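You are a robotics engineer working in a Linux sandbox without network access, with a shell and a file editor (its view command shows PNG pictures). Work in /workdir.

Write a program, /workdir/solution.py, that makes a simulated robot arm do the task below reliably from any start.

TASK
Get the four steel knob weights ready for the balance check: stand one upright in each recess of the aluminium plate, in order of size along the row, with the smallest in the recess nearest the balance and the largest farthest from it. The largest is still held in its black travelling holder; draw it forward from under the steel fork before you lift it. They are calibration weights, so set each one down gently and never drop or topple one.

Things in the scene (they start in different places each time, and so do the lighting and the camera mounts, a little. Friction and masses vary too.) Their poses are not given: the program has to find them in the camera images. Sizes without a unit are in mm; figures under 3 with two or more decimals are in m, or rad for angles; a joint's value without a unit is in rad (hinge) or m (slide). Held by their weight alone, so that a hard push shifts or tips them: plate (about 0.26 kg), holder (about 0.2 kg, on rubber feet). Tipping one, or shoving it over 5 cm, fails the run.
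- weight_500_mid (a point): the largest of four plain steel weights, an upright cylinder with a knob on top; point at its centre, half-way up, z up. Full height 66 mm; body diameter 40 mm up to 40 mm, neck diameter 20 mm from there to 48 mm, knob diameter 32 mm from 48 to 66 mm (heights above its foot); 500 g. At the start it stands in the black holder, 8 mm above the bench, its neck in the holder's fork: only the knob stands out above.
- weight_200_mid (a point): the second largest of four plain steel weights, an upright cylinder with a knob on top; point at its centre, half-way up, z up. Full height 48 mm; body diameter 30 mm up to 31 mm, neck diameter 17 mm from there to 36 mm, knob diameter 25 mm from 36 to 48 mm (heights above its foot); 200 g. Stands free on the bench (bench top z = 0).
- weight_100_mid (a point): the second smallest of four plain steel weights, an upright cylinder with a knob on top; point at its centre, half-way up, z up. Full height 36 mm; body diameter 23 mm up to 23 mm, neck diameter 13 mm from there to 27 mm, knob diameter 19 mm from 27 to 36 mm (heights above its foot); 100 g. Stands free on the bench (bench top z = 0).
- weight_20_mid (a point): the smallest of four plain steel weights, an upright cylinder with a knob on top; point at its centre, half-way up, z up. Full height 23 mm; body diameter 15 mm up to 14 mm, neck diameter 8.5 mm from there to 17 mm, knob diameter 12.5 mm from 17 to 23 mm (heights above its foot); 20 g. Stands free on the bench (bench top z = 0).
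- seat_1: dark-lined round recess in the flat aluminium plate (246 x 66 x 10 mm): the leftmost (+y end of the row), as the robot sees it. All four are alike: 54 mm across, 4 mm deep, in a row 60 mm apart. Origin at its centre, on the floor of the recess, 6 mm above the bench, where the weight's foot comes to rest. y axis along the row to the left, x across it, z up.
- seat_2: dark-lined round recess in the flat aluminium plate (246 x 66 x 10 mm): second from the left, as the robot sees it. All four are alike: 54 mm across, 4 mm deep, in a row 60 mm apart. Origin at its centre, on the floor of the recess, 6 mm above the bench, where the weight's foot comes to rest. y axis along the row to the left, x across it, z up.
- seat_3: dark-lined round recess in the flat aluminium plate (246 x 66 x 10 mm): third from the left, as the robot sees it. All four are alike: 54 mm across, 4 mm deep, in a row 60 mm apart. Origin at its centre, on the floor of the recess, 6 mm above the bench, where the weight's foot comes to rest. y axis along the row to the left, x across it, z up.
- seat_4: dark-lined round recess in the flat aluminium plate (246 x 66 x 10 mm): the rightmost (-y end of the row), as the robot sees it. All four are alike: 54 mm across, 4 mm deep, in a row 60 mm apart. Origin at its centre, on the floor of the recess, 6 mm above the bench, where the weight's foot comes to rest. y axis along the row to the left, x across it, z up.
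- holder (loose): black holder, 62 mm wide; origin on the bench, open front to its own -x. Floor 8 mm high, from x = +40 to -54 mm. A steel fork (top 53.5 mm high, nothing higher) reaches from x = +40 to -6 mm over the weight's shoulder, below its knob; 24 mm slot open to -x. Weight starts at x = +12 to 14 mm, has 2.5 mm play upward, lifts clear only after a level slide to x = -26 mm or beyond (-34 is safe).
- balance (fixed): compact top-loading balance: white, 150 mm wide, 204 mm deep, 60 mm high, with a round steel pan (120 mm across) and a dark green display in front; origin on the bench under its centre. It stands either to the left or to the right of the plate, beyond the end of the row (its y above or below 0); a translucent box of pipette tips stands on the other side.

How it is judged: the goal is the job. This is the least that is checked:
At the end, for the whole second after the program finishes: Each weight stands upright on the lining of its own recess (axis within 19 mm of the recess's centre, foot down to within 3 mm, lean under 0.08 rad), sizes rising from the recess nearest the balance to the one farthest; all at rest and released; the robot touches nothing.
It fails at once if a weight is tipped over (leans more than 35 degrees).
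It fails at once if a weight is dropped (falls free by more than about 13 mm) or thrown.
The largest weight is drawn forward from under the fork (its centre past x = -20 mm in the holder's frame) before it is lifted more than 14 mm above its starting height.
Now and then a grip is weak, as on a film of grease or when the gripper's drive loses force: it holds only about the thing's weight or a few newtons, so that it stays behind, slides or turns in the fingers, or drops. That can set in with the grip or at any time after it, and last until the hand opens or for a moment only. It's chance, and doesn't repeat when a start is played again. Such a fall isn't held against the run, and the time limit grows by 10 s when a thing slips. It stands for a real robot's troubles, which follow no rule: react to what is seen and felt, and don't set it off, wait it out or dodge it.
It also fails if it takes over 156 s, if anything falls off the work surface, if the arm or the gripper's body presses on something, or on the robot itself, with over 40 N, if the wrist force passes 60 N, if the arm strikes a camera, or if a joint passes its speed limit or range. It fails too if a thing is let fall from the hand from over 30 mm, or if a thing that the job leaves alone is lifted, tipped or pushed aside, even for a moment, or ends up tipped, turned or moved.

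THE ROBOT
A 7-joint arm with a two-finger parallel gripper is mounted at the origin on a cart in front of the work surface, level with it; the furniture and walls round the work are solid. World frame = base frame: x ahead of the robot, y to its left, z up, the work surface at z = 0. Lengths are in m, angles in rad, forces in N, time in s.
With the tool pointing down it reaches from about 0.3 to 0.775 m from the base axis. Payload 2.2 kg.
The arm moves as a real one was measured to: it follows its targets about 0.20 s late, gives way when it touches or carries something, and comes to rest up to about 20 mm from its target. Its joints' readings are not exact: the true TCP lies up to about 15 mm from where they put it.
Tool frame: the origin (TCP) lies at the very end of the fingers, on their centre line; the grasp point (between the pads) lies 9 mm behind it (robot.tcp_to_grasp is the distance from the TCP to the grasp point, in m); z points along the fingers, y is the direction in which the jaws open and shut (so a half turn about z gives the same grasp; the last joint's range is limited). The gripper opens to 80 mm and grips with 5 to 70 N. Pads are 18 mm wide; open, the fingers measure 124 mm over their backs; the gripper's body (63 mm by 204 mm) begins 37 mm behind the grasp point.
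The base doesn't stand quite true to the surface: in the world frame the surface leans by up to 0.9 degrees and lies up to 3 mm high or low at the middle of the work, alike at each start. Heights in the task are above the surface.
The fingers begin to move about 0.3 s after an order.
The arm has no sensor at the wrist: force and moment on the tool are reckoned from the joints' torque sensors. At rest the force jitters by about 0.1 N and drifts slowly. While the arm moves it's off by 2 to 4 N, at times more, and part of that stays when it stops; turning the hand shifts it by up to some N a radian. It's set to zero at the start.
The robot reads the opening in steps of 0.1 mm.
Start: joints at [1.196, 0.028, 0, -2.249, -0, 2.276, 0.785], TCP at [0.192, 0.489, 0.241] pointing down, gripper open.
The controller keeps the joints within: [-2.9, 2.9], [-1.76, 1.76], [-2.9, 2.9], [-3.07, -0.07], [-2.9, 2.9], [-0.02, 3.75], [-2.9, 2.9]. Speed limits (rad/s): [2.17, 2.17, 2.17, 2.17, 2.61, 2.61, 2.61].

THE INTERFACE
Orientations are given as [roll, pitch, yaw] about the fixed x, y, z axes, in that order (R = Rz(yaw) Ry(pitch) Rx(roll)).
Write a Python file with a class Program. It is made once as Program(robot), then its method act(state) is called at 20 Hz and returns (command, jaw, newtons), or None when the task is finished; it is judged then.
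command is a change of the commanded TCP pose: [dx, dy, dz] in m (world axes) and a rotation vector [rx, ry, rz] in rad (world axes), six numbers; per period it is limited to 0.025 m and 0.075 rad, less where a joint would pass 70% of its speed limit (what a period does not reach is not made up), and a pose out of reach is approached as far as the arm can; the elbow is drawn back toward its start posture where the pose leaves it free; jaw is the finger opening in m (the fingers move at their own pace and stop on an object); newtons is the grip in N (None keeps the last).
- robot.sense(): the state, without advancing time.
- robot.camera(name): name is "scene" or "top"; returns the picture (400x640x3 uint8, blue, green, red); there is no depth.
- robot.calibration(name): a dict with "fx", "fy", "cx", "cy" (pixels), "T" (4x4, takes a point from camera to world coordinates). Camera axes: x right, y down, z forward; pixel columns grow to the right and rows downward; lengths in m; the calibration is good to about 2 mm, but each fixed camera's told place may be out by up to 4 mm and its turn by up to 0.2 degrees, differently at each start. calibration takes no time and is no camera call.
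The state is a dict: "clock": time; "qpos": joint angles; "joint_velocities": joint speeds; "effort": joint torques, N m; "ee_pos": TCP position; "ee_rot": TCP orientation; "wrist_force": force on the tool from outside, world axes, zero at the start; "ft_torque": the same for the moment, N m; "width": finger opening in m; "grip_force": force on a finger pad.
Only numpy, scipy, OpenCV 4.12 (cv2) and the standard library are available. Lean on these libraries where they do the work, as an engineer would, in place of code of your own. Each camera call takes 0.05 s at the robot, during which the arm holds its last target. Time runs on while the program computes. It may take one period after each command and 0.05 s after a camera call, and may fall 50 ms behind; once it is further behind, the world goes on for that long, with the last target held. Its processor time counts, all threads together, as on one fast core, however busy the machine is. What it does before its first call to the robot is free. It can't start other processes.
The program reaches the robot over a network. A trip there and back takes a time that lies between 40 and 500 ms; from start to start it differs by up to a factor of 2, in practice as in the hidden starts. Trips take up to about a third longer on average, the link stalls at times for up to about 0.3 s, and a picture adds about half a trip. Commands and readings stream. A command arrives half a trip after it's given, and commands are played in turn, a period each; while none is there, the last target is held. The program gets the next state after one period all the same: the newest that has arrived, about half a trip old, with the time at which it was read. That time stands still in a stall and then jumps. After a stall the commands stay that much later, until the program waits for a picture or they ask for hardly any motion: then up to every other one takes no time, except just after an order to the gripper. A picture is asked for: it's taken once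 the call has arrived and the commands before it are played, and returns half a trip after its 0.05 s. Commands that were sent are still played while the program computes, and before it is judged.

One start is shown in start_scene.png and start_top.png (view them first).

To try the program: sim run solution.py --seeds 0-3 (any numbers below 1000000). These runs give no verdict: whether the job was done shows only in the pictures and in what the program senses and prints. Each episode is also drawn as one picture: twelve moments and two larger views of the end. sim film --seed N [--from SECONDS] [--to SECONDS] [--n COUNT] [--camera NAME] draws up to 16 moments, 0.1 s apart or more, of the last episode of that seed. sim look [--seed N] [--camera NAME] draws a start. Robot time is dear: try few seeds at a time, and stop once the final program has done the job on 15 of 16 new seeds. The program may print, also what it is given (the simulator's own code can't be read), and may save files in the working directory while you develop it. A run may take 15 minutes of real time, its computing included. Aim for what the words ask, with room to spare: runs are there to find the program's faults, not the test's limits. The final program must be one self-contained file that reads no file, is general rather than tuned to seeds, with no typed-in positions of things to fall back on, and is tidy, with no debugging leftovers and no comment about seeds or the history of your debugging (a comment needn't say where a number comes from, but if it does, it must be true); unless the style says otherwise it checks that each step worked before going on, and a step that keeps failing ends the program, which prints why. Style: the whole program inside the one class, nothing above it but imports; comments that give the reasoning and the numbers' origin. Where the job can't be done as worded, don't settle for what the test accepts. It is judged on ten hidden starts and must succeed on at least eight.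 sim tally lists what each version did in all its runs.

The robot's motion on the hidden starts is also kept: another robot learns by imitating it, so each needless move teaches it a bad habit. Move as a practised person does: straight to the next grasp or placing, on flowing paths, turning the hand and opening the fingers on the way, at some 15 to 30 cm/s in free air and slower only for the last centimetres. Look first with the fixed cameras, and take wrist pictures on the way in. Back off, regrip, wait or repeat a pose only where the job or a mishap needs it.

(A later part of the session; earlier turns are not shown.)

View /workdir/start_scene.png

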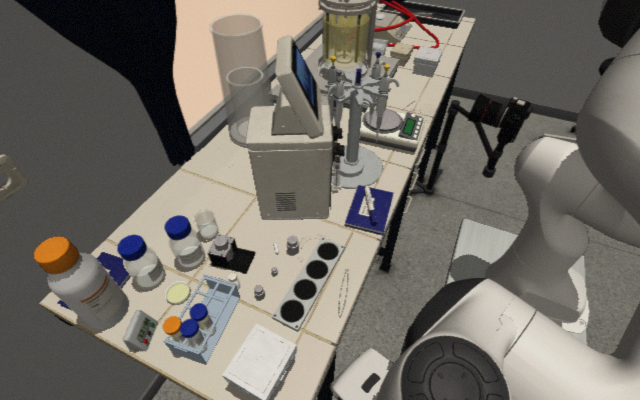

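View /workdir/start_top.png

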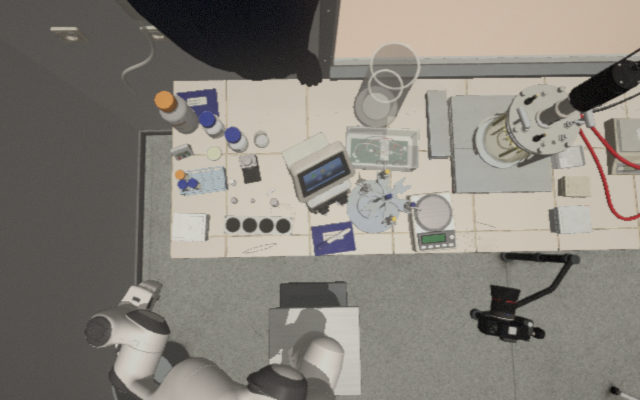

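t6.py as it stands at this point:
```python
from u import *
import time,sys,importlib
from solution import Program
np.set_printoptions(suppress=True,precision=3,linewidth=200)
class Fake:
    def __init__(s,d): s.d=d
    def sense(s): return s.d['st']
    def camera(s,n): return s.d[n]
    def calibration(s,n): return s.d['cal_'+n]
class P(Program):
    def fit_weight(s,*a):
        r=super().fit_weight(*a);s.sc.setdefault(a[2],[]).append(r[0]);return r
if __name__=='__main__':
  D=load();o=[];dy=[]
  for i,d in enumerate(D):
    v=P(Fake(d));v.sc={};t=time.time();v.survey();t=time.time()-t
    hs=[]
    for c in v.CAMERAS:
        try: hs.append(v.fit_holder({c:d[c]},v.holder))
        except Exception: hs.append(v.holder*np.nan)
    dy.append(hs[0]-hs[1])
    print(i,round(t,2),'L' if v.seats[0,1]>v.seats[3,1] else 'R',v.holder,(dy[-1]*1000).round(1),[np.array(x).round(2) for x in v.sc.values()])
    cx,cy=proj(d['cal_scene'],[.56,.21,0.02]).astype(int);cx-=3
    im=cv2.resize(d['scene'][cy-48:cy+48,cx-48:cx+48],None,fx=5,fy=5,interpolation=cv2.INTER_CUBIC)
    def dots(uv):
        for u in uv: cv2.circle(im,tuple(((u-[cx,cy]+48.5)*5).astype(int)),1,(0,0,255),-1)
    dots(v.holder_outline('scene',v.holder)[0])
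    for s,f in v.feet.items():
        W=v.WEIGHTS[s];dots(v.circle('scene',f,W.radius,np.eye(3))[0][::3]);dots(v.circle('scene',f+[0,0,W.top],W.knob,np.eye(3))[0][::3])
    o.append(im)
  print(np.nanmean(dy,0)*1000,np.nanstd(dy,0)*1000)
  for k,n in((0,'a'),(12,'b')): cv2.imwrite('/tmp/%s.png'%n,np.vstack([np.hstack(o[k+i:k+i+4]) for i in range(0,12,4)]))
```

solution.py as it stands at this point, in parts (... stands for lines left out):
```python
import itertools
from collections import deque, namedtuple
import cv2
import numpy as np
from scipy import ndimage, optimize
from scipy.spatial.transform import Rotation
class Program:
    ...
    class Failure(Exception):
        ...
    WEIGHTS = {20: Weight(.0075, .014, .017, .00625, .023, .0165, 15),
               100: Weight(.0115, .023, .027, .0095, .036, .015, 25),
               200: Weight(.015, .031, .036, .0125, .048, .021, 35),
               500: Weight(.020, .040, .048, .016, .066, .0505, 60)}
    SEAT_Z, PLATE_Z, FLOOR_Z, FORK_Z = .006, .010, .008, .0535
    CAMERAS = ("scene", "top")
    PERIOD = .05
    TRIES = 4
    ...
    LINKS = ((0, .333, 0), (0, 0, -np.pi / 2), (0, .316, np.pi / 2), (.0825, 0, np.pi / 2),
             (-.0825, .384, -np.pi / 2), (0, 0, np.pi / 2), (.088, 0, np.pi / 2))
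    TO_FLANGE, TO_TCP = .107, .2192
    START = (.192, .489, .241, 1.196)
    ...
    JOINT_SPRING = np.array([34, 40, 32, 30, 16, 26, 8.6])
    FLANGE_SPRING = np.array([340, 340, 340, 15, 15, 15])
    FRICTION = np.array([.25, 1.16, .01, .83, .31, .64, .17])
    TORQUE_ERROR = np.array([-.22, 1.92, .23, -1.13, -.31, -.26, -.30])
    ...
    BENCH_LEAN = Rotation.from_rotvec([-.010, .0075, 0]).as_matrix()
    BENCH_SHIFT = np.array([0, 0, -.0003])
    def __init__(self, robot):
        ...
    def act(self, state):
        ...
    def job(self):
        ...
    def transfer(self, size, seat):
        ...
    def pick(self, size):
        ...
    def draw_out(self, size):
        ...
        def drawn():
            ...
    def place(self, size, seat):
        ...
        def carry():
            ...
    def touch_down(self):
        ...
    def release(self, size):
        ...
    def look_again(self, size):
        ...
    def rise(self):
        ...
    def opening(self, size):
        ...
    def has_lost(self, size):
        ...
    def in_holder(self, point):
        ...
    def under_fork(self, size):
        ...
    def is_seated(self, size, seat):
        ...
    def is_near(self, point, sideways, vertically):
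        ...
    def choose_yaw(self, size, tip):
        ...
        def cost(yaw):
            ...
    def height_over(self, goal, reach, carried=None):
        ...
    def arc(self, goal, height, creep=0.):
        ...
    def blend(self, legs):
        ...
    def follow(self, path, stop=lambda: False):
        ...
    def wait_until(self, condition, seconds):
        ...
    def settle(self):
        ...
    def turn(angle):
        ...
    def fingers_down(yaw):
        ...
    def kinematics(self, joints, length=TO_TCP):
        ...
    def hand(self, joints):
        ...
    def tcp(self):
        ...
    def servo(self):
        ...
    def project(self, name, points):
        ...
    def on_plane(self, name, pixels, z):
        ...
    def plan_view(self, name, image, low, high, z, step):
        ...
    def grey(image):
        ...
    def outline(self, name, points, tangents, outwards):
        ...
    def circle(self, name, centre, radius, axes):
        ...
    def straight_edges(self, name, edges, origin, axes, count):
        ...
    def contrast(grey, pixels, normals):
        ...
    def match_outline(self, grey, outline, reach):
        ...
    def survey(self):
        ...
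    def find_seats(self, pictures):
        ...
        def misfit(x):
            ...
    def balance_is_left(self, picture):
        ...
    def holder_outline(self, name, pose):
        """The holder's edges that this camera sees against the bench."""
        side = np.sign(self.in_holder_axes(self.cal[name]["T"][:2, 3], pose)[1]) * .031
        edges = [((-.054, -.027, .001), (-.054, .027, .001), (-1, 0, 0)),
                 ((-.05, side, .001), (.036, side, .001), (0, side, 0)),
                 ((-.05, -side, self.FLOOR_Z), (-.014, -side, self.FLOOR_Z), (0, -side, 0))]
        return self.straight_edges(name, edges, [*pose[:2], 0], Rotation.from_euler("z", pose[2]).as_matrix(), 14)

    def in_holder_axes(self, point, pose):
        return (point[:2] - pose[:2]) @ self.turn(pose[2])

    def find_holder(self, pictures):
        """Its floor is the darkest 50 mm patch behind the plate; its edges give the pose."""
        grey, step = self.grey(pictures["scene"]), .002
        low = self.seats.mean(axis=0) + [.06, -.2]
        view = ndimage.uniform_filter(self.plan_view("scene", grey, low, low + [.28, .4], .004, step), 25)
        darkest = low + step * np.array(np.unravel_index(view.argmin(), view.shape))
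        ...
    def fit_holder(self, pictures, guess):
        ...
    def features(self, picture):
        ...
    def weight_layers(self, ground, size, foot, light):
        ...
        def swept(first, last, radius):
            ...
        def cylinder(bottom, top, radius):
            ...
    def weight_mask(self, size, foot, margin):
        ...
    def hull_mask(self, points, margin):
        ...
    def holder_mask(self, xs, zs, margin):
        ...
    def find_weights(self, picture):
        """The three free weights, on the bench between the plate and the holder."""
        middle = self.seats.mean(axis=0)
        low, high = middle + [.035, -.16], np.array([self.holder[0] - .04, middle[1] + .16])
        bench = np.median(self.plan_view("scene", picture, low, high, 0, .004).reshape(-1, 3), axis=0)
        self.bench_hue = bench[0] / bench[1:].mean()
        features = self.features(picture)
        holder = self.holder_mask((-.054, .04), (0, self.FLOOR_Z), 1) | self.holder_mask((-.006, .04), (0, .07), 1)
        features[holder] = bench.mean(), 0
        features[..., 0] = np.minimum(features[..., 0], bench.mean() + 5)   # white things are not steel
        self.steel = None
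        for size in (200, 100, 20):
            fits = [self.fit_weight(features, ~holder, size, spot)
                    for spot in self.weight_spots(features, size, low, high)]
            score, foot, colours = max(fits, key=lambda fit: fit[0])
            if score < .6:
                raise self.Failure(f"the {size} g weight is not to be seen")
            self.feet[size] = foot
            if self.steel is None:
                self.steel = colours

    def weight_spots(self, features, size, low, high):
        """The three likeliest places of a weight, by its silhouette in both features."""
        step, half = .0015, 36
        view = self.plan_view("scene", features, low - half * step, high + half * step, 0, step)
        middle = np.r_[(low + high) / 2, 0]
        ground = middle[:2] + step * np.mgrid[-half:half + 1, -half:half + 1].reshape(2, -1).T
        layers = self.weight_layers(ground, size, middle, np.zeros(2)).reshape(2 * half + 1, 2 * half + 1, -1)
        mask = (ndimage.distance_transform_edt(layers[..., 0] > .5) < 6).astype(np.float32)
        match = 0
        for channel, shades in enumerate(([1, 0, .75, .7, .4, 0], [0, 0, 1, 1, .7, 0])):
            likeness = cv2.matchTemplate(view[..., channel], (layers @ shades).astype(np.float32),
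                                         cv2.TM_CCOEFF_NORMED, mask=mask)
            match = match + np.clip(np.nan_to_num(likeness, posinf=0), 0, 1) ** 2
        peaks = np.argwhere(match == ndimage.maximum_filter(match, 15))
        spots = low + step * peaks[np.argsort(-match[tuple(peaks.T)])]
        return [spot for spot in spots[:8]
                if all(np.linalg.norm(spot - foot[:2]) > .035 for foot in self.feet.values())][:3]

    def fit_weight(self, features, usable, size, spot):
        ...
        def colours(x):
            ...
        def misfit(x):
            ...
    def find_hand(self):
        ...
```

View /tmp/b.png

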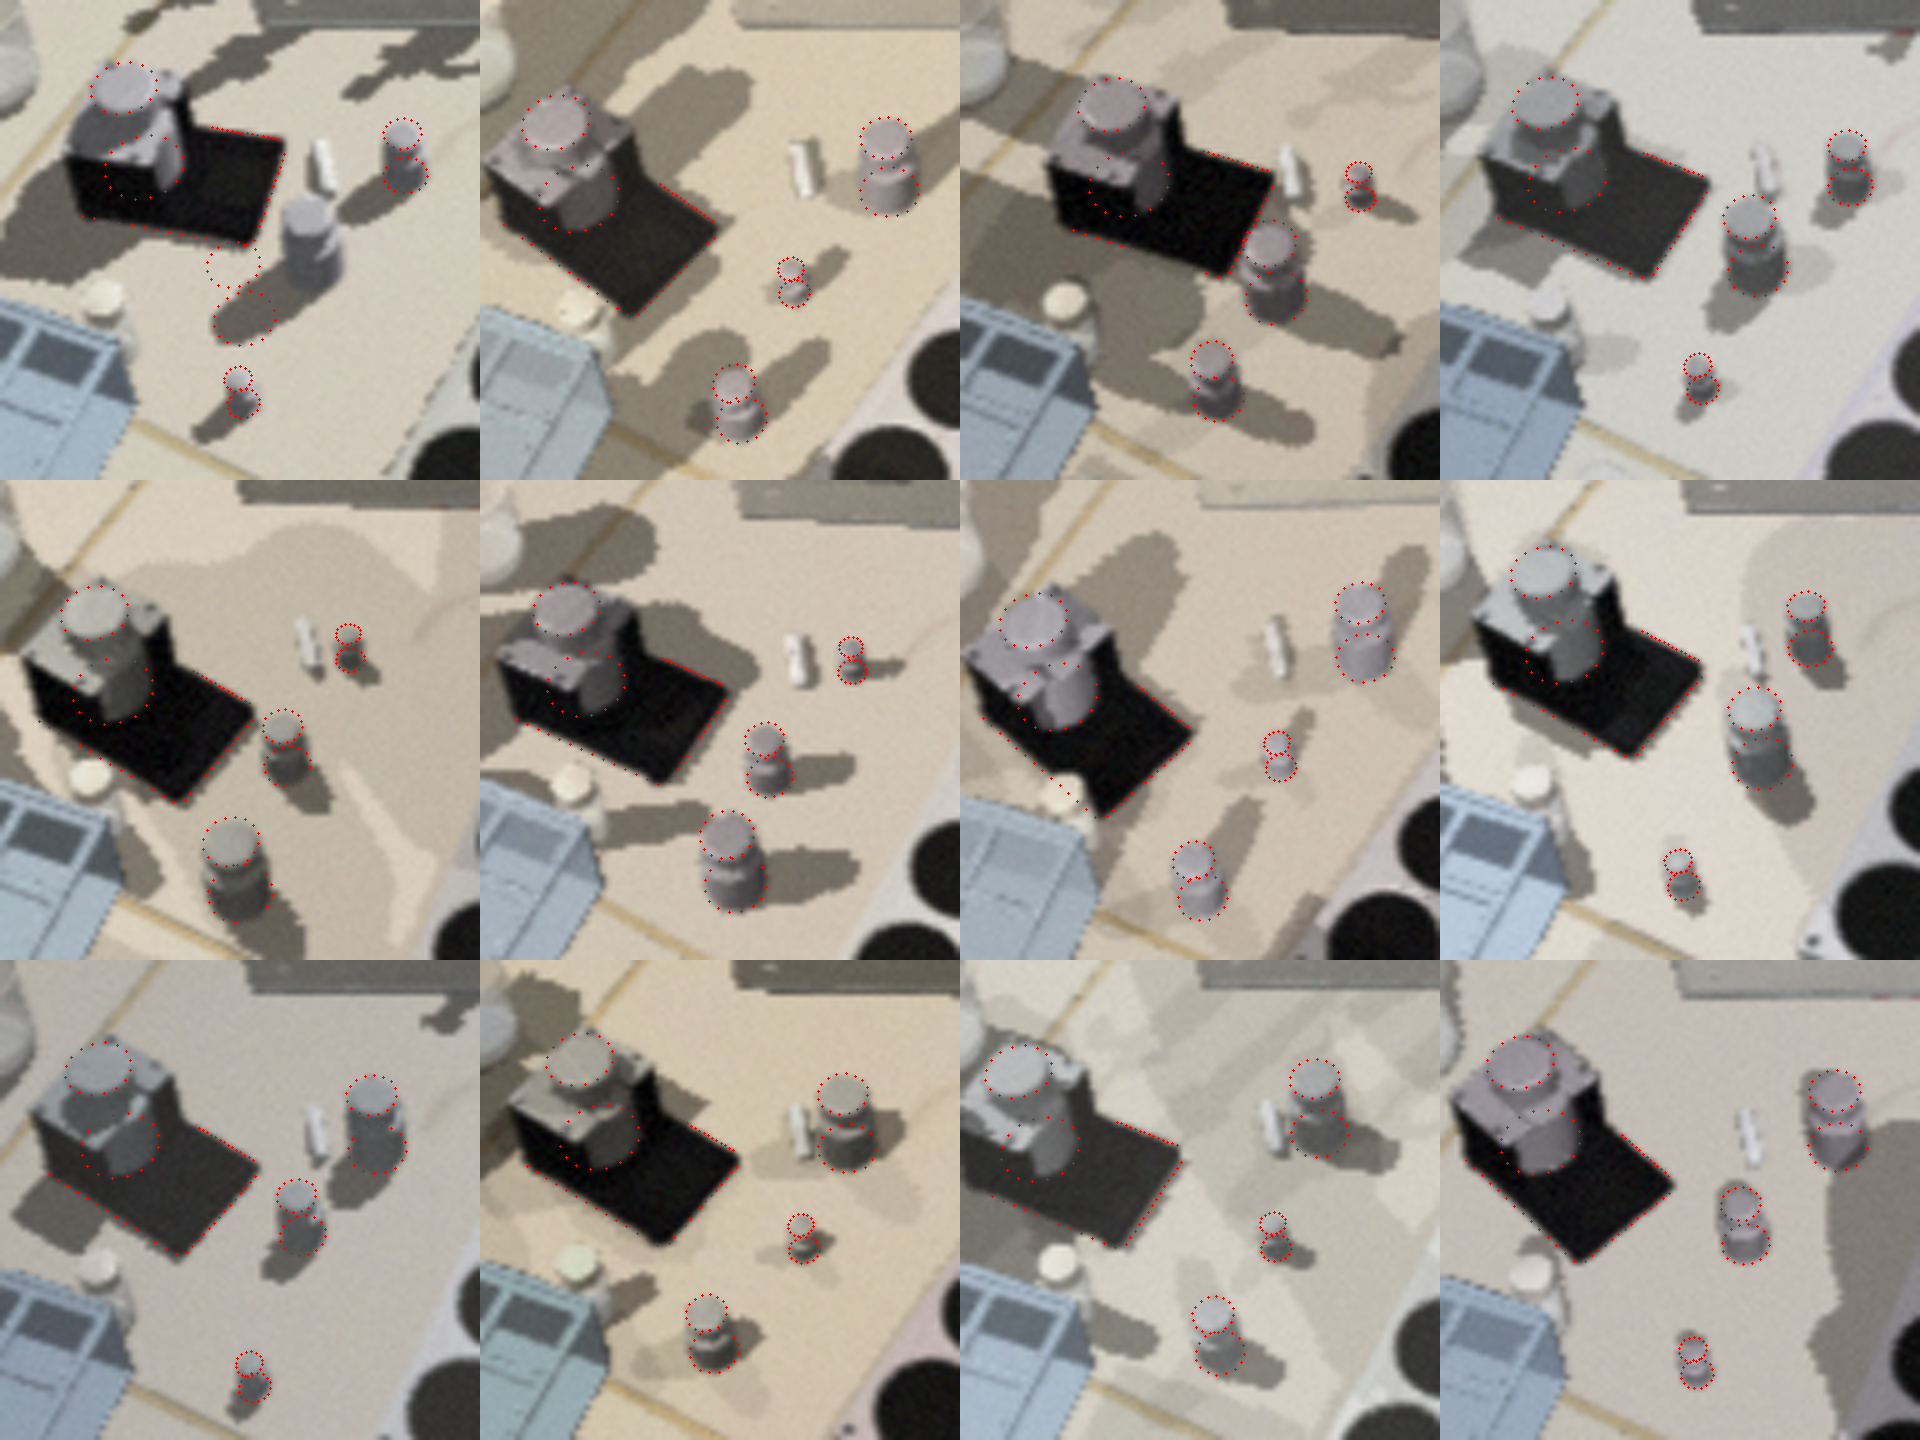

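```bash
cd /workdir; python3 - <<'E'
s=open('solution.py').read()
s=s.replace('''            fits = [self.fit_weight(features, ~holder, size, spot)
                    for spot in self.weight_spots(features, size, low, high)]
            score, foot, colours = max(fits, key=lambda fit: fit[0])
            if score < .6:
                raise self.Failure(f"the {size} g weight is not to be seen")
            self.feet[size] = foot
            if self.steel is None:
                self.steel = colours
''','''            fits = [(likeness, *self.fit_weight(features, ~holder, size, spot))
                    for likeness, spot in self.weight_spots(features, size, low, high)]
            likeness, explained, foot, colours = max(fits, key=lambda fit: fit[0] + fit[1])
            if likeness + explained < 1.1:
                raise self.Failure(f"the {size} g weight is not to be seen")
            self.feet[size] = foot
            if self.steel is None:
                self.steel = colours
''')
s=s.replace('''        spots = low + step * peaks[np.argsort(-match[tuple(peaks.T)])]
        return [spot for spot in spots[:8]
''','''        spots = sorted(((match[tuple(peak)], low + step * peak) for peak in peaks), key=lambda spot: -spot[0])
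        return [(likeness, spot) for likeness, spot in spots[:8]
''')
s=s.replace('''        side = np.sign(self.in_holder_axes(self.cal[name]["T"][:2, 3], pose)[1]) * .031
        edges = [((-.054, -.027, .001), (-.054, .027, .001), (-1, 0, 0)),''','''        # Black things look about half a millimetre smaller all round than they are.
        side = np.sign((self.cal[name]["T"][:2, 3] - pose[:2]) @ self.turn(pose[2])[:, 1]) * .0305
        edges = [((-.0535, -.027, .001), (-.0535, .027, .001), (-1, 0, 0)),''')
s=s.replace('''    def in_holder_axes(self, point, pose):
        return (point[:2] - pose[:2]) @ self.turn(pose[2])

''','')
s=s.replace("        features[..., 0] = np.minimum(features[..., 0], bench.mean() + 5)   # white things are not steel\n","        features[features[..., 0] > bench.mean() + 15] = bench.mean(), 0    # white things are not steel\n")
open('solution.py','w').write(s)
s=open('t6.py').read()
s=s.replace("if __name__","    def weight_spots(s,*a):\n        r=super().weight_spots(*a);s.sc[-a[1]]=[x[0] for x in r];return r\nif __name__").replace("[np.array(x).round(2) for x in v.sc.values()]","*[np.array(x).round(2) for x in v.sc.values()]").replace("v.holder,(dy[-1]*1000).round(1),","")
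open('t6.py','w').write(s)
E
OMP_NUM_THREADS=1 python3 t6.py
```

View /tmp/a.png

```text
0 0.42 L [1.62 0.9  0.45] [0.95 0.77 0.63] [1.61 0.81 0.48] [ 0.91  0.51 -1.16] [1.66 0.67 0.62] [ 0.91 -0.84  0.21]
1 0.3 L [1.46 1.07 0.38] [0.93 0.7  0.55] [1.8  0.74 0.39] [ 0.92  0.52 -0.48] [1.72 0.51 0.5 ] [ 0.9   0.57 -7.98]
2 0.31 L [1.23 0.84 0.42] [0.91 0.71 0.53] [1.05 0.78 0.38] [ 0.9   0.57 -0.52] [1.44 0.43 0.4 ] [ 0.86  0.64 -0.26]
3 0.31 L [1.78 0.82 0.41] [0.96 0.7  0.59] [1.53 0.8  0.45] [ 0.87  0.52 -0.85] [1.66 0.28 0.2 ] [ 0.92 -2.41  0.44]
4 0.28 L [1.46 0.75 0.38] [0.95 0.71 0.57] [1.35 0.72 0.54] [ 0.87  0.46 -0.46] [1.55 0.78 0.51] [ 0.92 -0.02  0.44]
5 0.29 L [0.86 0.65 0.25] [0.91 0.71 0.49] [1.   0.51 0.38] [ 0.93  0.43 -0.55] [0.92 0.23 0.23] [0.93 0.46 0.45]
6 0.31 L [1.61 0.69 0.3 ] [0.92 0.74 0.45] [1.22 0.63 0.46] [ 0.92  0.49 -0.77] [1.4  0.67 0.5 ] [ 0.91 -0.26  0.28]
7 0.28 R [1.43 0.64 0.28] [0.95 0.74 0.58] [1.24 0.54 0.43] [ 0.95  0.55 -0.55] [0.97 0.67 0.53] [ 0.93 -0.32  0.26]
8 0.31 L [1.54 0.68 0.32] [0.9  0.59 0.46] [1.39 0.58 0.46] [0.91 0.39 0.09] [1.28 0.66 0.48] [0.84 0.37 0.32]
9 0.3 R [1.37 0.81 0.32] [0.93 0.7  0.59] [1.51 0.56 0.39] [ 0.91  0.52 -0.8 ] [1.19 0.63 0.53] [ 0.89 -0.38  0.31]
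10 0.31 L [1.49 1.01 0.42] [0.85 0.68 0.57] [1.69 0.78 0.32] [ 0.93  0.5  -1.15] [1.68 0.6  0.38] [ 0.92  0.21 -1.43]
11 0.3 R [1.27 0.49 0.36] [0.91 0.4  0.53] [0.94 0.54 0.46] [0.67 0.57 0.36] [1.13 0.49 0.39] [0.9  0.28 0.22]
12 0.31 R [1.19 0.87 0.29] [0.73 0.69 0.78] [1.4  0.57 0.32] [0.92 0.44 0.75] [1.22 0.55 0.43] [0.91 0.19 0.56]
13 0.3 R [1.22 0.48 0.33] [0.89 0.53 0.49] [0.83 0.5  0.36] [0.63 0.6  0.58] [1.09 0.37 0.37] [0.85 0.45 0.76]
14 0.28 L [1.27 0.59 0.37] [0.81 0.45 0.48] [1.21 0.66 0.42] [0.72 0.47 0.33] [1.52 0.51 0.49] [ 0.88  0.35 -4.34]
15 0.3 L [1.46 0.98 0.29] [0.9  0.75 0.53] [1.53 0.74 0.29] [0.94 0.54 0.16] [1.43 0.5  0.46] [0.92 0.14 0.15]
16 0.29 L [1.18 0.8  0.36] [0.87 0.77 0.61] [1.31 0.63 0.4 ] [0.94 0.48 0.6 ] [1.17 0.56 0.39] [0.8  0.14 0.2 ]
17 0.29 R [1.16 0.75 0.46] [0.79 0.71 0.44] [1.36 0.64 0.56] [0.92 0.44 0.33] [1.4  0.53 0.44] [0.85 0.3  0.3 ]
18 0.33 R [1.27 0.56 0.4 ] [0.93 0.6  0.69] [1.07 0.53 0.46] [ 0.92  0.5  -0.29] [1.14 0.52 0.49] [0.9  0.09 0.29]
19 0.4 R [1.29 0.99 0.37] [0.89 0.72 0.74] [1.53 0.72 0.45] [0.93 0.51 0.67] [1.39 0.41 0.24] [ 0.91  0.21 -5.83]
20 0.3 R [1.41 0.9  0.48] [0.92 0.51 0.61] [1.35 0.85 0.26] [0.81 0.46 0.39] [1.38 0.54 0.34] [ 0.92  0.19 -6.68]
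21 0.31 R [1.23 0.81 0.36] [0.81 0.67 0.43] [1.23 0.74 0.32] [0.91 0.59 0.05] [1.34 0.49 0.45] [0.87 0.05 0.16]
22 0.32 R [1.23 0.75 0.41] [0.83 0.65 0.48] [1.31 0.7  0.42] [ 0.9   0.43 -2.31] [1.32 0.42 0.41] [ 0.9  -2.53  0.19]
23 0.3 R [1.35 0.92 0.46] [0.76 0.64 0.65] [1.57 0.79 0.35] [ 0.89  0.48 -0.51] [1.47 0.53 0.48] [ 0.88  0.3  -0.31]
[ 0.161 -0.002 -6.554] [ 1.076  0.677 15.654]
```

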